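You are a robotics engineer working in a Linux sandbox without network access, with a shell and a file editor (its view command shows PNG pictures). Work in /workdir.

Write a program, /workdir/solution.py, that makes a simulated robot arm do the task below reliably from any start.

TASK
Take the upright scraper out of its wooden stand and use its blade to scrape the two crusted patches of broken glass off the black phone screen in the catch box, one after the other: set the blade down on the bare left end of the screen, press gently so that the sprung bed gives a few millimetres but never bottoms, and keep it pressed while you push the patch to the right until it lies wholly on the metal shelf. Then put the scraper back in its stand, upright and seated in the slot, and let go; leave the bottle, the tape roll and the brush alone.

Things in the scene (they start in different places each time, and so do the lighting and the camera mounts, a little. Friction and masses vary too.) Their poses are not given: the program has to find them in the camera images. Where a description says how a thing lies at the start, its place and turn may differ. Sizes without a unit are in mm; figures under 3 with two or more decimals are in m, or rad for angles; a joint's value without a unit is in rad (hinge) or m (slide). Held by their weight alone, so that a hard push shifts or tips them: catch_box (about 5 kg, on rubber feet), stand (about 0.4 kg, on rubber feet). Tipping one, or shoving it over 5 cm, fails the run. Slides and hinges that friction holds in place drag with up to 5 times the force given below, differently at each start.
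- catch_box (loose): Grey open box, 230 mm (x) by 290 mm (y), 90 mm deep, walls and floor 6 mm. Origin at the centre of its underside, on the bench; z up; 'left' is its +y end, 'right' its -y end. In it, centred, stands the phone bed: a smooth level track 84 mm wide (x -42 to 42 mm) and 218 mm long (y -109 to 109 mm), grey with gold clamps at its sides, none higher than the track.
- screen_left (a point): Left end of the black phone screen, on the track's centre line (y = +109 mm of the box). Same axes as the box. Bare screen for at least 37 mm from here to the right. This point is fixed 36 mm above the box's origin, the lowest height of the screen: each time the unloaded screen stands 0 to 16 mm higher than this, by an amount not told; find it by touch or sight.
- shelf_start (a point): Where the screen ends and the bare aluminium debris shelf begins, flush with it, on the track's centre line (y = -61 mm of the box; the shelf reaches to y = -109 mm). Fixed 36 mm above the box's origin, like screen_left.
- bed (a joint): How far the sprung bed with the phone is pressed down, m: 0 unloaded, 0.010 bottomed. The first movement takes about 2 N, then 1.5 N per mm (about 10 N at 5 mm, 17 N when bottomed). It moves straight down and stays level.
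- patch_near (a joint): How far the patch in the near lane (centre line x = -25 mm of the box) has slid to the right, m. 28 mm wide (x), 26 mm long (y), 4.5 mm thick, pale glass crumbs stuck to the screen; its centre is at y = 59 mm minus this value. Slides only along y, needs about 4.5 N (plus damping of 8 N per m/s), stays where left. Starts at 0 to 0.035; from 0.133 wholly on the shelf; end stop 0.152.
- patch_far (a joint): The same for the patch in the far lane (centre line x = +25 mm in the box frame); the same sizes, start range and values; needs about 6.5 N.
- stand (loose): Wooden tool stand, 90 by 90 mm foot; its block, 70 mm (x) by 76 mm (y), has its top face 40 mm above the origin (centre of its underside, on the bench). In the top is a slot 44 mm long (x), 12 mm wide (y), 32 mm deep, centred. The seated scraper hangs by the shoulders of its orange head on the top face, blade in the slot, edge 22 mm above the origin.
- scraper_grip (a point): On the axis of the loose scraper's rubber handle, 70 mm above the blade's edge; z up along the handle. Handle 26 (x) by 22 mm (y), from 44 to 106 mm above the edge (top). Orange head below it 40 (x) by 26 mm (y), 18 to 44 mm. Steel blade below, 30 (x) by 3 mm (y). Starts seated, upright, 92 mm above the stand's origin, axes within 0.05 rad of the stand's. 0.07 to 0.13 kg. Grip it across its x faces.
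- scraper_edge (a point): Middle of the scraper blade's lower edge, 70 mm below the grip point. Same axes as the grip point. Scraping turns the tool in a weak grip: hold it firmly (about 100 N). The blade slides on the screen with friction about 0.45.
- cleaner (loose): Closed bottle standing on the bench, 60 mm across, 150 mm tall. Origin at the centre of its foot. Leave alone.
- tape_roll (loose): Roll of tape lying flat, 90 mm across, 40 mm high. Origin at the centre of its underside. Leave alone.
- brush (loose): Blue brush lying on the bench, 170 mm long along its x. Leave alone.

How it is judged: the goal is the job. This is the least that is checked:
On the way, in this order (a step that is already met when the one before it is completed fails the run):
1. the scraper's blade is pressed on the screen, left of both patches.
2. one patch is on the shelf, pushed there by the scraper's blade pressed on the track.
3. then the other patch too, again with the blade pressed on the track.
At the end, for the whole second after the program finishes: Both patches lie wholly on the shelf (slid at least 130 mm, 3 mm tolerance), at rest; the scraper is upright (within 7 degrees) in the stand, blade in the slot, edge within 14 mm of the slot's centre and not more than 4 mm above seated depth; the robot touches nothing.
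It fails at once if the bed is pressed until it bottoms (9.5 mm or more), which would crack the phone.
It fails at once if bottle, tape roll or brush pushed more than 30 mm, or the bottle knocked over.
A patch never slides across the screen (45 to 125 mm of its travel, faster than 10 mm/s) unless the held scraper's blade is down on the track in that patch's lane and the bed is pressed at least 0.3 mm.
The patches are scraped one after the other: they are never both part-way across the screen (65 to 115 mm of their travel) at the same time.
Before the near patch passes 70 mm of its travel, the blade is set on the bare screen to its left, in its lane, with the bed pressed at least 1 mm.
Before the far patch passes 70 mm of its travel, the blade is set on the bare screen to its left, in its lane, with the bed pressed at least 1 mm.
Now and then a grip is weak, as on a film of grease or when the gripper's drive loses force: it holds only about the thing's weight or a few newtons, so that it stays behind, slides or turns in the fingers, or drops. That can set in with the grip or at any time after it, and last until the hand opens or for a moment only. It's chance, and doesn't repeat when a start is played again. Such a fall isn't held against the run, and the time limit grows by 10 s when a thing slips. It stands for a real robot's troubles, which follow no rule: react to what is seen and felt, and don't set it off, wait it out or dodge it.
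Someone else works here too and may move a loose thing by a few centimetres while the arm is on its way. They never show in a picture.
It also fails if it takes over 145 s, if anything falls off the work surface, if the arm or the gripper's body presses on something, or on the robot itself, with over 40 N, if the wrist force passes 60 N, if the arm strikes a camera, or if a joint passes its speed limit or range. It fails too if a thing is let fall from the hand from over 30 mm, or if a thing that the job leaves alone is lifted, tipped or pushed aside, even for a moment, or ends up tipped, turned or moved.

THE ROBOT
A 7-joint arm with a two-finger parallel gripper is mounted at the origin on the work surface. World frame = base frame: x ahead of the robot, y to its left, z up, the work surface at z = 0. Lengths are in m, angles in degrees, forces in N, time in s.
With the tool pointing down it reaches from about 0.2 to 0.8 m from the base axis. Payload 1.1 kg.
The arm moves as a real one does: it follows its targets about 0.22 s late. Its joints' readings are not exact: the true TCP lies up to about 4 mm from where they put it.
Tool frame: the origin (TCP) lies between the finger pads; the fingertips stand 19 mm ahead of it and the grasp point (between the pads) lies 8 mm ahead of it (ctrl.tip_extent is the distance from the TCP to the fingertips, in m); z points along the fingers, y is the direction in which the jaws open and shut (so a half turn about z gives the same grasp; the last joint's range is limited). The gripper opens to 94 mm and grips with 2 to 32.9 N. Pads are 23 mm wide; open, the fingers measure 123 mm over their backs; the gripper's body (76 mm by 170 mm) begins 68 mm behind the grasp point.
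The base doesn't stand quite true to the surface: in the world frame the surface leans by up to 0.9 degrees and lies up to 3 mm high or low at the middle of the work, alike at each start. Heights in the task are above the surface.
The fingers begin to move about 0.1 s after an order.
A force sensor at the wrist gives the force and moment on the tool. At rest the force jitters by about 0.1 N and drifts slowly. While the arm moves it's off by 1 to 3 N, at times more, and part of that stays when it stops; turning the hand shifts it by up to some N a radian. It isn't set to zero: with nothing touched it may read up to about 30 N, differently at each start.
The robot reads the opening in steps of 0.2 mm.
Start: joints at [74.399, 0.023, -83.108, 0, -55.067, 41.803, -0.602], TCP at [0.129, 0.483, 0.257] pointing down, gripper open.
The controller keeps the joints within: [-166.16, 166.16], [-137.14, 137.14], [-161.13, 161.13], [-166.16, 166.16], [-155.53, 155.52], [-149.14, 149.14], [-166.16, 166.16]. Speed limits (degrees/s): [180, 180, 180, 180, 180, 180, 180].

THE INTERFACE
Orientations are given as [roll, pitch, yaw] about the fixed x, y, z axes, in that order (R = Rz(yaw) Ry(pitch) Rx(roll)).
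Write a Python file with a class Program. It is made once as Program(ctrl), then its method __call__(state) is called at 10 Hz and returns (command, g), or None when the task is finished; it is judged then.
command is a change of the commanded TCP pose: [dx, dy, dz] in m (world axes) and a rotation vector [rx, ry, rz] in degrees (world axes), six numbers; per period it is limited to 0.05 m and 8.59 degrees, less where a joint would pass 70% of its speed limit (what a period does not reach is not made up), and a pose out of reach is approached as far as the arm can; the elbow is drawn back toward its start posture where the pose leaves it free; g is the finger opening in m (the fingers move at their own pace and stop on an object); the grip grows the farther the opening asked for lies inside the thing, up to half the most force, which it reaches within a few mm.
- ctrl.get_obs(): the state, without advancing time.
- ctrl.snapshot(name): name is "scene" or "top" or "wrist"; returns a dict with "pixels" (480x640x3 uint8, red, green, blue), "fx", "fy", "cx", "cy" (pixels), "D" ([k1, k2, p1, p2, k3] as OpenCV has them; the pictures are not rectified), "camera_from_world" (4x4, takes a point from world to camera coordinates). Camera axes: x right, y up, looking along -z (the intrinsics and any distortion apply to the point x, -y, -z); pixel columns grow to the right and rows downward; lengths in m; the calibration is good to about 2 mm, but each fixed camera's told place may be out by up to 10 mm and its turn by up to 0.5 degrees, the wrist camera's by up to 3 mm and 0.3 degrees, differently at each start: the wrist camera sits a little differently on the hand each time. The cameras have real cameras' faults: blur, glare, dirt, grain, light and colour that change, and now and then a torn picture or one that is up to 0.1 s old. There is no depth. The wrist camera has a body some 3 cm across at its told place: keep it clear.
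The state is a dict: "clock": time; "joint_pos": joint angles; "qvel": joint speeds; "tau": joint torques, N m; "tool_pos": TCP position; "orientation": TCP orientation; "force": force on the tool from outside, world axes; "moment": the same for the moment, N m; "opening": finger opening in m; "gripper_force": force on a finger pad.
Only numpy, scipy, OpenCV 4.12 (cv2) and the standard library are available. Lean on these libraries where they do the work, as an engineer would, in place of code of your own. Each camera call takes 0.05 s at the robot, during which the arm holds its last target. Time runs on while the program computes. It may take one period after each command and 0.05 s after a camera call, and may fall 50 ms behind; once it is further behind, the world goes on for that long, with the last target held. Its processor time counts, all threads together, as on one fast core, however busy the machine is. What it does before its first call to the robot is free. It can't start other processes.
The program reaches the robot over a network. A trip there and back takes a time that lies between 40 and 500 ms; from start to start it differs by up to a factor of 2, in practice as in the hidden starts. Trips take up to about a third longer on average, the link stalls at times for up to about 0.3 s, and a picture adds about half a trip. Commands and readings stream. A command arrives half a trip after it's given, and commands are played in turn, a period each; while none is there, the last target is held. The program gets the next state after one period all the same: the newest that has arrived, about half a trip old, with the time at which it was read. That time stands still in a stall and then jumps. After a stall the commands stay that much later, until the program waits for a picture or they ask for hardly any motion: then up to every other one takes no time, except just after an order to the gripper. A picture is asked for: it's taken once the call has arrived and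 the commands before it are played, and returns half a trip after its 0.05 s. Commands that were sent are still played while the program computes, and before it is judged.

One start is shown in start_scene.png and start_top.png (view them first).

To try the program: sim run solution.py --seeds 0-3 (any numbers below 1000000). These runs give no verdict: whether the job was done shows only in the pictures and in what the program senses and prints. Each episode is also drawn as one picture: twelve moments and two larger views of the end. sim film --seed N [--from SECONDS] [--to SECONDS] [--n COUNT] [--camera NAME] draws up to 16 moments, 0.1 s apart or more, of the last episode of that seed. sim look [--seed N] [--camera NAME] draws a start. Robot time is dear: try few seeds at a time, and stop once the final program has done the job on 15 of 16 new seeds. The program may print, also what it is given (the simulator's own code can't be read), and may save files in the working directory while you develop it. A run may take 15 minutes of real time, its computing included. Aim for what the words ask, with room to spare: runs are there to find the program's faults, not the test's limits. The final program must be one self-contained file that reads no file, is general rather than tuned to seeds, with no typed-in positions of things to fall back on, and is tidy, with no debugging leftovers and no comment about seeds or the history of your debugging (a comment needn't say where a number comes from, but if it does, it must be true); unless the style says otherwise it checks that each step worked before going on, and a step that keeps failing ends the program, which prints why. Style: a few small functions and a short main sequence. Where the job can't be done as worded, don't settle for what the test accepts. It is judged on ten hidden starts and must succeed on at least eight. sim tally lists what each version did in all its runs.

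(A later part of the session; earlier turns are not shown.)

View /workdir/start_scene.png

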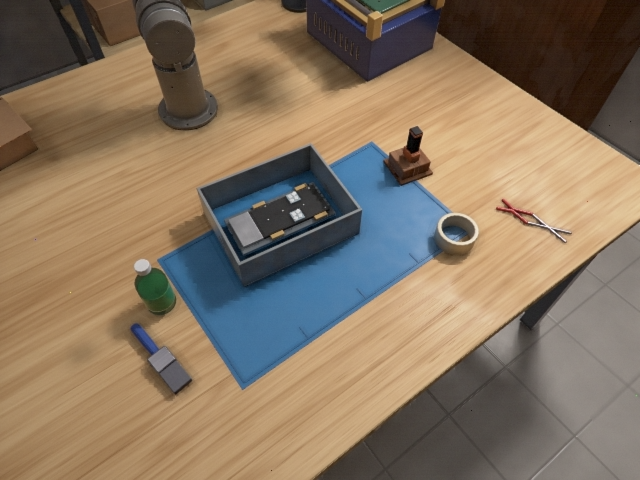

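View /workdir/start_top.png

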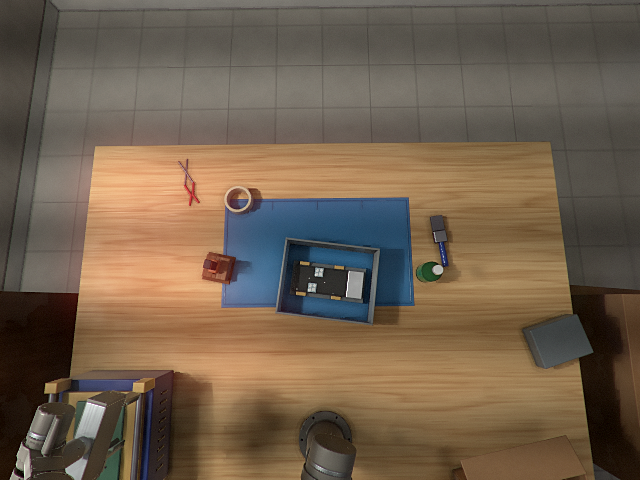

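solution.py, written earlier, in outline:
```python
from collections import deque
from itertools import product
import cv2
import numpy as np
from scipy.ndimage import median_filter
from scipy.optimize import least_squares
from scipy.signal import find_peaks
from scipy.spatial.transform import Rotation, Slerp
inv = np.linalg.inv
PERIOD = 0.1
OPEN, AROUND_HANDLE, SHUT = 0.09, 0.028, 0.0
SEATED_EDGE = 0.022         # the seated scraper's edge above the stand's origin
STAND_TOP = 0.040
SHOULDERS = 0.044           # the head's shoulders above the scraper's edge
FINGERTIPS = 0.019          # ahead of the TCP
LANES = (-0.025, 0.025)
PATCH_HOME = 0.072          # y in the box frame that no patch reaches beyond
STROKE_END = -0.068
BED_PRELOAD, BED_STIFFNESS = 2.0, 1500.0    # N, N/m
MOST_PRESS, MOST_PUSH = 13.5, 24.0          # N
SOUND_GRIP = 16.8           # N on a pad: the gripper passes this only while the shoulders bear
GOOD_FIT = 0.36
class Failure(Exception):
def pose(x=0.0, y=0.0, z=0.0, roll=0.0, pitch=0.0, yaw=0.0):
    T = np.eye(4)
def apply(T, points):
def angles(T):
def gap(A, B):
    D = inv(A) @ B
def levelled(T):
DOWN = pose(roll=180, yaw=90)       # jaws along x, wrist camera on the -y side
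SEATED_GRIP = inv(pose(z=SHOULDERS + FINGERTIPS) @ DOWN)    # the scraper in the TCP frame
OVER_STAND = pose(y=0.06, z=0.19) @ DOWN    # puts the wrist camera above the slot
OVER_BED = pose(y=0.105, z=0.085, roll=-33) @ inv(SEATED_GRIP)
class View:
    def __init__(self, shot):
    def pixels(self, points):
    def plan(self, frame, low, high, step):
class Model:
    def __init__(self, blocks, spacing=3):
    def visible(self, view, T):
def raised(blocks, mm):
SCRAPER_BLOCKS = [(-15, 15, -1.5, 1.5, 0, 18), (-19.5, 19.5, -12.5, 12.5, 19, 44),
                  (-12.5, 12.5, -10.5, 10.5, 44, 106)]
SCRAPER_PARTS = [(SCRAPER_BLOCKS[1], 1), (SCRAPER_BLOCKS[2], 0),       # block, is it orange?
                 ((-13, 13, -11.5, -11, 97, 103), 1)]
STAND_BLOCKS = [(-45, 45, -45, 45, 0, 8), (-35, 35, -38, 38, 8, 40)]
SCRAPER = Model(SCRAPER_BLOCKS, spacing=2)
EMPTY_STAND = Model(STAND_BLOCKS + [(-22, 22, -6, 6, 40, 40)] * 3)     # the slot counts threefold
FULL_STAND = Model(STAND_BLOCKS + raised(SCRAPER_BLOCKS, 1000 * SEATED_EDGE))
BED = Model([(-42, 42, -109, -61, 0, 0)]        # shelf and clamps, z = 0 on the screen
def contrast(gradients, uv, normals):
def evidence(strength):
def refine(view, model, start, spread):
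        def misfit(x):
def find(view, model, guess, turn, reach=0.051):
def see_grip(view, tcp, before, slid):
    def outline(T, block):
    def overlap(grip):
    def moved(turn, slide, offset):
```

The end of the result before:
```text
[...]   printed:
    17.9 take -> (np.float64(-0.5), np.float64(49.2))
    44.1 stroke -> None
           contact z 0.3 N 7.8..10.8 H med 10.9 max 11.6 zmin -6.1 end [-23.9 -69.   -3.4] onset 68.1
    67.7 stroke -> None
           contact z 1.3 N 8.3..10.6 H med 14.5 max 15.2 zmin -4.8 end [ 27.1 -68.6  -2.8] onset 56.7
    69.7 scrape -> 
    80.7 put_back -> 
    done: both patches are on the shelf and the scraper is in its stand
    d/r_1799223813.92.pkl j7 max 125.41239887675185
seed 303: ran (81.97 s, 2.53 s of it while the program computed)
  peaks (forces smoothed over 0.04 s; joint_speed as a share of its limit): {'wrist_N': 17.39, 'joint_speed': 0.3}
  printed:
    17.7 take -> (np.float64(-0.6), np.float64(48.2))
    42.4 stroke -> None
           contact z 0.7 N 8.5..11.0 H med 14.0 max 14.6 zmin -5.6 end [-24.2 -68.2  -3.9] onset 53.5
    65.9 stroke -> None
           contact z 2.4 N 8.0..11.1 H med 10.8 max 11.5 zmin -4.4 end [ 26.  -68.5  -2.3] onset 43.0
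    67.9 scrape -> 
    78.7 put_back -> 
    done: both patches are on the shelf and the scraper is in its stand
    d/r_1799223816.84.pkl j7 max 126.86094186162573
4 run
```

```bash
cd /workdir && sim run run_dbg.py --seeds 304-307 > d/c2.txt; grep -vE 'find |grip y| edge |drawn' d/c2.txt
```

```text
seed 304: ran (84.18 s, 2.67 s of it while the program computed)
  peaks (forces smoothed over 0.04 s; joint_speed as a share of its limit): {'wrist_N': 21.92, 'joint_speed': 0.29}
  printed:
    19.4 take -> (np.float64(-2.0), np.float64(47.2))
    43.6 stroke -> None
           contact z 2.3 N 7.4..11.5 H med 14.4 max 15.0 zmin -3.6 end [-24.6 -68.8  -1.8] onset 70.4
    66.9 stroke -> None
           contact z 4.0 N 8.4..11.0 H med 14.4 max 14.9 zmin -1.9 end [ 25.8 -68.8  -0.2] onset 55.0
    68.9 scrape -> 
    80.5 put_back -> 
    done: both patches are on the shelf and the scraper is in its stand
    d/r_1799224165.66.pkl j7 max 151.71754221135777
seed 305: ran (86.84 s, 2.75 s of it while the program computed)
  peaks (forces smoothed over 0.04 s; joint_speed as a share of its limit): {'wrist_N': 22.34, 'joint_speed': 0.3}; upsets: ['catch_box was moved 32 mm at 22.5 s']
  printed:
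    20.1 take -> (np.float64(-1.7), np.float64(46.8))
    45.5 stroke -> None
           contact z 2.9 N 8.9..11.4 H med 14.3 max 14.8 zmin -3.6 end [-26.1 -68.4  -1.2] onset 72.1
    69.1 stroke -> None
           contact z 4.3 N 8.8..11.5 H med 14.4 max 14.9 zmin -2.4 end [ 26.8 -68.3  -0. ] onset 66.7
    71.2 scrape -> 
    83.1 put_back -> 
    done: both patches are on the shelf and the scraper is in its stand
    d/r_1799224181.78.pkl j7 max 124.8799448815579
seed 306: ran (92.46 s, 3.17 s of it while the program computed)
  peaks (forces smoothed over 0.04 s; joint_speed as a share of its limit): {'wrist_N': 24.77, 'joint_speed': 0.33}; upsets: ['catch_box was moved 31 mm at 23.4 s']
  printed:
    20.1 take -> (np.float64(-1.8), np.float64(48.2))
    49.1 stroke -> None
           contact z 0.7 N 7.2..12.0 H med 14.8 max 15.3 zmin -6.0 end [-22.4 -68.5  -3.5] onset 68.2
    73.6 stroke -> None
           contact z 2.0 N 6.6..11.9 H med 10.7 max 11.6 zmin -4.8 end [ 25.9 -68.6  -1.7] onset 54.6
    75.6 scrape -> 
    88.8 put_back -> 
    done: both patches are on the shelf and the scraper is in its stand
    d/r_1799224254.83.pkl j7 max 161.25432439819852
seed 307: ran (84.11 s, 2.61 s of it while the program computed)
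  peaks (forces smoothed over 0.04 s; joint_speed as a share of its limit): {'wrist_N': 21.56, 'joint_speed': 0.34}
  printed:
    18.6 take -> (np.float64(-2.4), np.float64(46.2))
    43.5 stroke -> None
           contact z 1.1 N 8.1..11.2 H med 14.6 max 15.1 zmin -4.9 end [-23.9 -68.   -3.1] onset 70.0
    66.9 stroke -> None
           contact z 2.0 N 8.0..10.9 H med 13.9 max 14.6 zmin -3.8 end [ 26.2 -68.2  -2.3] onset 44.0
    68.9 scrape -> 
    80.7 put_back -> 
    done: both patches are on the shelf and the scraper is in its stand
    d/r_1799224214.65.pkl j7 max 139.10279073219354
4 run
```

```bash
cd /workdir && grep -A6 '^seed 306:' d/c2.txt | tail -4; sim run run_dbg.py --seeds 308-311 > d/c3.txt; grep -vE 'find |grip y| edge |drawn' d/c3.txt
```

```text
    6.5  find FULL_STAND [444.8 399.6   1.3 -27.3] 0.46
    9.2  find FULL_STAND [445.7 402.   -2.6 -27.9] 0.48
    9.2  find SCRAPER [442.5 403.5  20.8 -25.2] 0.67
    12.0  find FULL_STAND [446.3 402.    1.  -28.6] 0.45
seed 308: ran (87.09 s, 2.4 s of it while the program computed)
  peaks (forces smoothed over 0.04 s; joint_speed as a share of its limit): {'wrist_N': 23.98, 'joint_speed': 0.33}; upsets: ['catch_box was moved 21 mm at 22.5 s']
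  printed:
    19.4 take -> (np.float64(-2.2), np.float64(48.8))
    45.0 stroke -> None
           contact z 0.6 N 8.0..10.3 H med 9.3 max 9.9 zmin -5.1 end [-24.6 -68.2  -3. ] onset 57.4
    69.0 stroke -> None
           contact z 1.8 N 8.1..11.0 H med 13.7 max 14.3 zmin -4.1 end [ 26.6 -68.2  -2.7] onset 55.6
    71.0 scrape -> 
    83.5 put_back -> 
    done: both patches are on the shelf and the scraper is in its stand
    d/r_1799224685.49.pkl j7 max 135.23027367969243
seed 309: ran (86.73 s, 2.63 s of it while the program computed)
  peaks (forces smoothed over 0.04 s; joint_speed as a share of its limit): {'wrist_N': 21.16, 'joint_speed': 0.33}
  printed:
    19.6 take -> (np.float64(-2.4), np.float64(47.8))
    45.1 stroke -> None
           contact z 1.9 N 8.3..10.9 H med 14.2 max 14.8 zmin -4.3 end [-23.9 -68.3  -2.4] onset 50.2
    68.4 stroke -> None
           contact z 4.0 N 9.0..10.5 H med 14.8 max 15.3 zmin -2.3 end [ 26.4 -68.3  -0.3] onset 67.6
    70.5 scrape -> 
    83.0 put_back -> 
    done: both patches are on the shelf and the scraper is in its stand
    d/r_1799224667.51.pkl j7 max 150.64107236721406
seed 310: ran (83.38 s, 2.73 s of it while the program computed)
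  peaks (forces smoothed over 0.04 s; joint_speed as a share of its limit): {'wrist_N': 17.49, 'joint_speed': 0.29}
  printed:
    18.1 take -> (np.float64(-1.2), np.float64(50.8))
    43.0 stroke -> None
           contact z 0.2 N 8.4..10.7 H med 12.9 max 13.5 zmin -5.8 end [-24.8 -68.6  -4. ] onset 61.6
    66.6 stroke -> None
           contact z 2.2 N 8.1..10.7 H med 9.8 max 10.6 zmin -4.1 end [ 26.1 -68.5  -1.5] onset 53.7
    68.6 scrape -> 
    79.9 put_back -> 
    done: both patches are on the shelf and the scraper is in its stand
    d/r_1799224676.42.pkl j7 max 121.35778920459863
seed 311: ran (84.58 s, 2.5 s of it while the program computed)
  peaks (forces smoothed over 0.04 s; joint_speed as a share of its limit): {'wrist_N': 18.19, 'joint_speed': 0.33}
  printed:
    19.1 take -> (np.float64(-1.9), np.float64(48.8))
    43.8 stroke -> None
           contact z 2.8 N 8.6..10.5 H med 14.2 max 14.9 zmin -2.8 end [-23.8 -68.7  -1.4] onset 69.8
    66.9 stroke -> None
           contact z 3.9 N 8.4..10.9 H med 14.4 max 15.0 zmin -1.8 end [ 25.9 -69.   -0.2] onset 63.3
    68.9 scrape -> 
    81.1 put_back -> 
    done: both patches are on the shelf and the scraper is in its stand
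    d/r_1799224681.19.pkl j7 max 159.12214513699226
4 run
```

```bash
cd /workdir && sim run run_dbg.py --seeds 312-314 > d/c4.txt & cd /workdir && sim run solution.py --seeds 315 > d/c5.txt; wait; grep -vE 'find |grip y| edge ' d/c4.txt d/c5.txt -h
```

```text
seed 312: ran (84.91 s, 2.73 s of it while the program computed)
  peaks (forces smoothed over 0.04 s; joint_speed as a share of its limit): {'wrist_N': 19.55, 'joint_speed': 0.31}; upsets: ['catch_box was moved 31 mm at 21.4 s']
  printed:
    18.4 take -> (np.float64(-1.8), np.float64(40.2))
    44.4 stroke -> None
           contact z 0.1 N 8.4..10.8 H med 14.7 max 15.3 zmin -6.2 end [-25.6 -68.4  -4.4] onset 61.4
    68.2 stroke -> None
           contact z 1.2 N 8.7..11.2 H med 14.4 max 15.0 zmin -5.6 end [ 26.1 -68.1  -3.6] onset 44.0
    70.2 scrape -> 
    81.6 put_back -> 
    done: both patches are on the shelf and the scraper is in its stand
    d/r_1799225031.61.pkl j7 max 131.54689473365727
seed 313: ran (87.33 s, 2.58 s of it while the program computed)
  peaks (forces smoothed over 0.04 s; joint_speed as a share of its limit): {'wrist_N': 18.25, 'joint_speed': 0.29}; upsets: ['catch_box was moved 16 mm at 11.5 s']
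  printed:
    19.7 take -> (np.float64(-0.7), np.float64(50.8))
    45.3 stroke -> None
           contact z -0.8 N 8.0..10.6 H med 14.5 max 15.0 zmin -6.9 end [-24.8 -69.   -5.2] onset 38.9
    70.0 stroke -> None
           contact z 0.7 N 7.8..10.9 H med 14.0 max 14.5 zmin -5.6 end [ 25.1 -68.9  -3.5] onset 39.6
    72.1 scrape -> 
    83.6 put_back -> 
    done: both patches are on the shelf and the scraper is in its stand
    d/r_1799225038.99.pkl j7 max 133.78356349844708
seed 314: ran (85.52 s, 2.73 s of it while the program computed)
  peaks (forces smoothed over 0.04 s; joint_speed as a share of its limit): {'wrist_N': 26.47, 'joint_speed': 0.28}; upsets: ['catch_box was moved 18 mm at 21.6 s']
  printed:
    19.2 take -> (np.float64(-0.3), np.float64(48.8))
    44.0 stroke -> None
           contact z -1.1 N 8.0..10.3 H med 12.6 max 13.2 zmin -6.5 end [-23.2 -68.2  -5.3] onset 43.6
    68.6 stroke -> None
           contact z -1.1 N 8.0..10.2 H med 10.1 max 10.6 zmin -6.8 end [ 25.5 -68.5  -4.9] onset 51.6
    70.7 scrape -> 
    81.9 put_back -> 
    done: both patches are on the shelf and the scraper is in its stand
    d/r_1799225053.48.pkl j7 max 127.06231292625473
seed 312 drawn, picture: /workdir/pics/film_62_312.png
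seed 313 drawn, picture: /workdir/pics/film_62_313.png
seed 314 drawn, picture: /workdir/pics/film_62_314.png
3 run
seed 315: ran (84.14 s, 2.76 s of it while the program computed)
  peaks (forces smoothed over 0.04 s; joint_speed as a share of its limit): {'wrist_N': 17.87, 'joint_speed': 0.32}
  printed:
    done: both patches are on the shelf and the scraper is in its stand
seed 315 drawn, picture: /workdir/pics/film_59_315.png
1 run
```

```bash
cd /workdir && cat > t19.py <<'E'
import cv2,glob,numpy as np,pickle,re
from solution import *
r=[]
for s in range(300,316):
    im=cv2.imread(sorted(glob.glob(f'pics/film_*_{s}.png'))[-1]); 
    a=im[675:975,170:430]; b=cv2.resize(im[790:1040,760:1080],(384,300),interpolation=cv2.INTER_CUBIC); c=cv2.resize(im[450:620,970:1150],(318,300),interpolation=cv2.INTER_CUBIC)
    t=np.hstack([a,c,b]); cv2.putText(t,str(s),(5,25),0,.9,(0,255,255),2); r.append(t)
cv2.imwrite('d/m.png',np.vstack([np.hstack(r[i:i+2]) for i in range(0,16,2)]))
txt=''.join(open(f'd/c{i}.txt').read() for i in range(1,5)); r=[]
for s,f in re.findall(r'seed (\d+): ran.*?(d/r_[\d.]+pkl)',txt,re.S):
    p=pickle.load(open(f,'rb'))[0]; q=[x for x in p if x['tag']=='stroke'][-1]
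    t=cv2.resize(q['pixels'][0:140,230:410,::-1],None,fx=2,fy=2,interpolation=cv2.INTER_CUBIC); cv2.putText(t,s,(5,25),0,.9,(0,255,255),2); r.append(t)
cv2.imwrite('d/m2.png',np.vstack([np.hstack(r[i:i+5]) for i in range(0,15,5)]))
E
python3 t19.py; md5sum solution.py; sim tally | tail -12; grep -nE 'seed|debug|print' solution.py
```

View /workdir/d/m.png

View /workdir/d/m2.png

```text
bb72dfcde5d4c653314d2cb6c4d52dec  solution.py
version 14, probe.py: 1 runs, on seeds 1; peak wrist force 1 N, highest fall 0 mm, largest shift of a thing to be left alone 0 mm
version 15, run_dbg.py: 4 runs, on seeds 104,108-110; peak wrist force 29 N, highest fall 0 mm, largest shift of a thing to be left alone 0 mm
version 16, fb.py: 1 runs, on seeds 106; peak wrist force 19 N, highest fall 0 mm, largest shift of a thing to be left alone 0 mm
version 17, fa.py: 1 runs, on seeds 110; peak wrist force 24 N, highest fall 0 mm, largest shift of a thing to be left alone 0 mm
version 18, fa.py: 1 runs, on seeds 110; peak wrist force 21 N, highest fall 4 mm, largest shift of a thing to be left alone 0 mm
version 19, fb.py: 1 runs, on seeds 106; peak wrist force 21 N, highest fall 3 mm, largest shift of a thing to be left alone 0 mm
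version 20, fa.py: 1 runs, on seeds 110; peak wrist force 22 N, highest fall 1 mm, largest shift of a thing to be left alone 0 mm
version 21, fb.py: 1 runs, on seeds 106; peak wrist force 20 N, highest fall 3 mm, largest shift of a thing to be left alone 0 mm
version 22, run_dbg.py: 4 runs, on seeds 200-203; peak wrist force 24 N, highest fall 2 mm, largest shift of a thing to be left alone 0 mm
version 23, run_dbg.py: 4 runs, on seeds 210-213; peak wrist force 32 N, highest fall 2 mm, largest shift of a thing to be left alone 0 mm
version 24, run_dbg.py: 15 runs, on seeds 300-314; peak wrist force 26 N, highest fall 2 mm, largest shift of a thing to be left alone 0 mm
version 25, solution.py as it stands: 1 runs, on seeds 315; peak wrist force 18 N, highest fall 3 mm, largest shift of a thing to be left alone 0 mm
587:            print(f"stroke stopped short: {trouble}")
635:            print("done: both patches are on the shelf and the scraper is in its stand")
637:        print("no sound grip on the scraper: taking it anew")
651:            print(f"stopped: {reason}")
```

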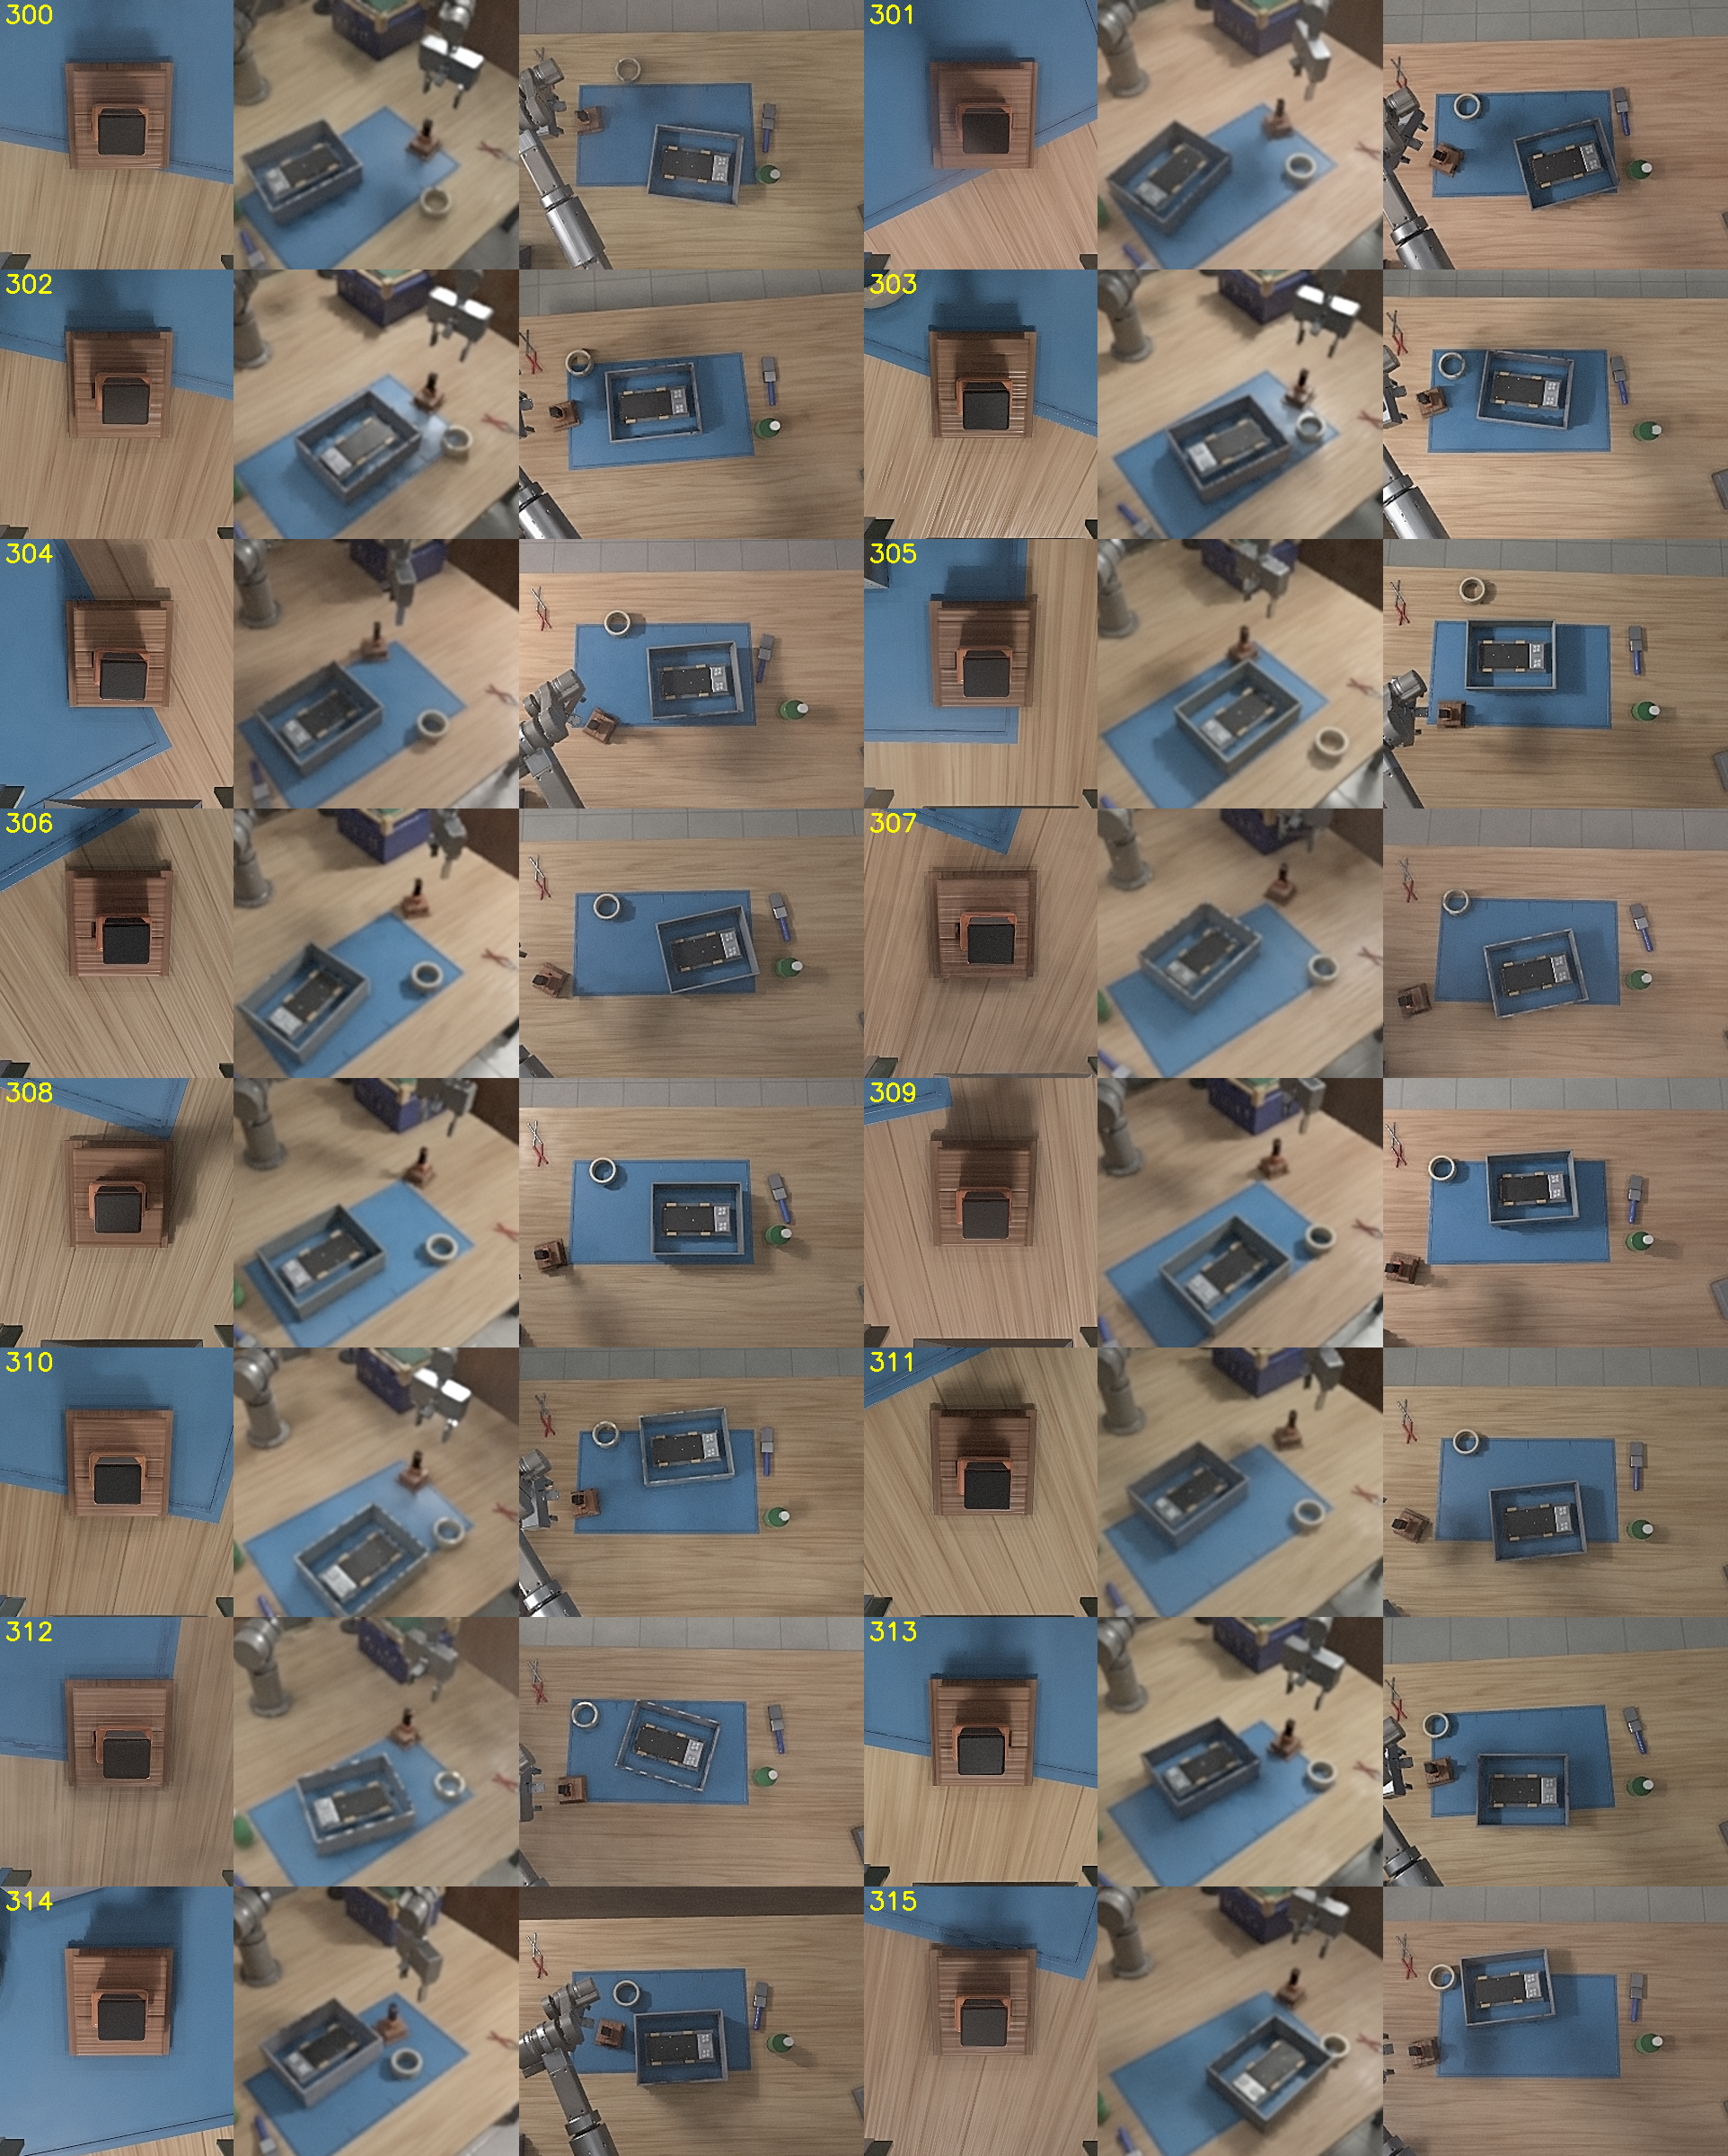

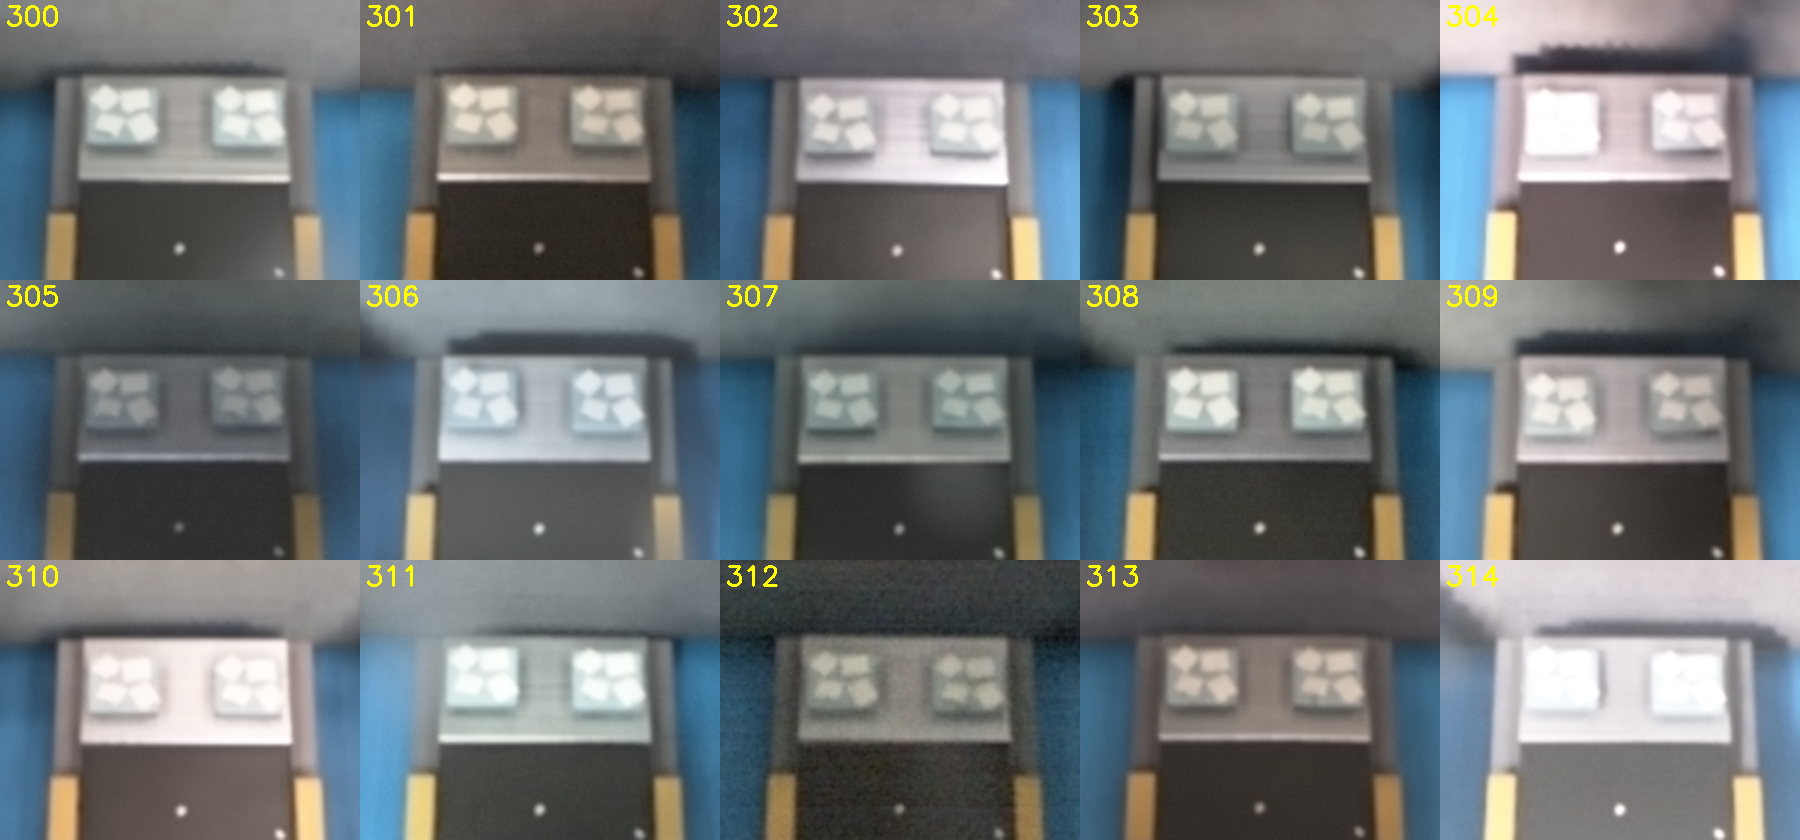

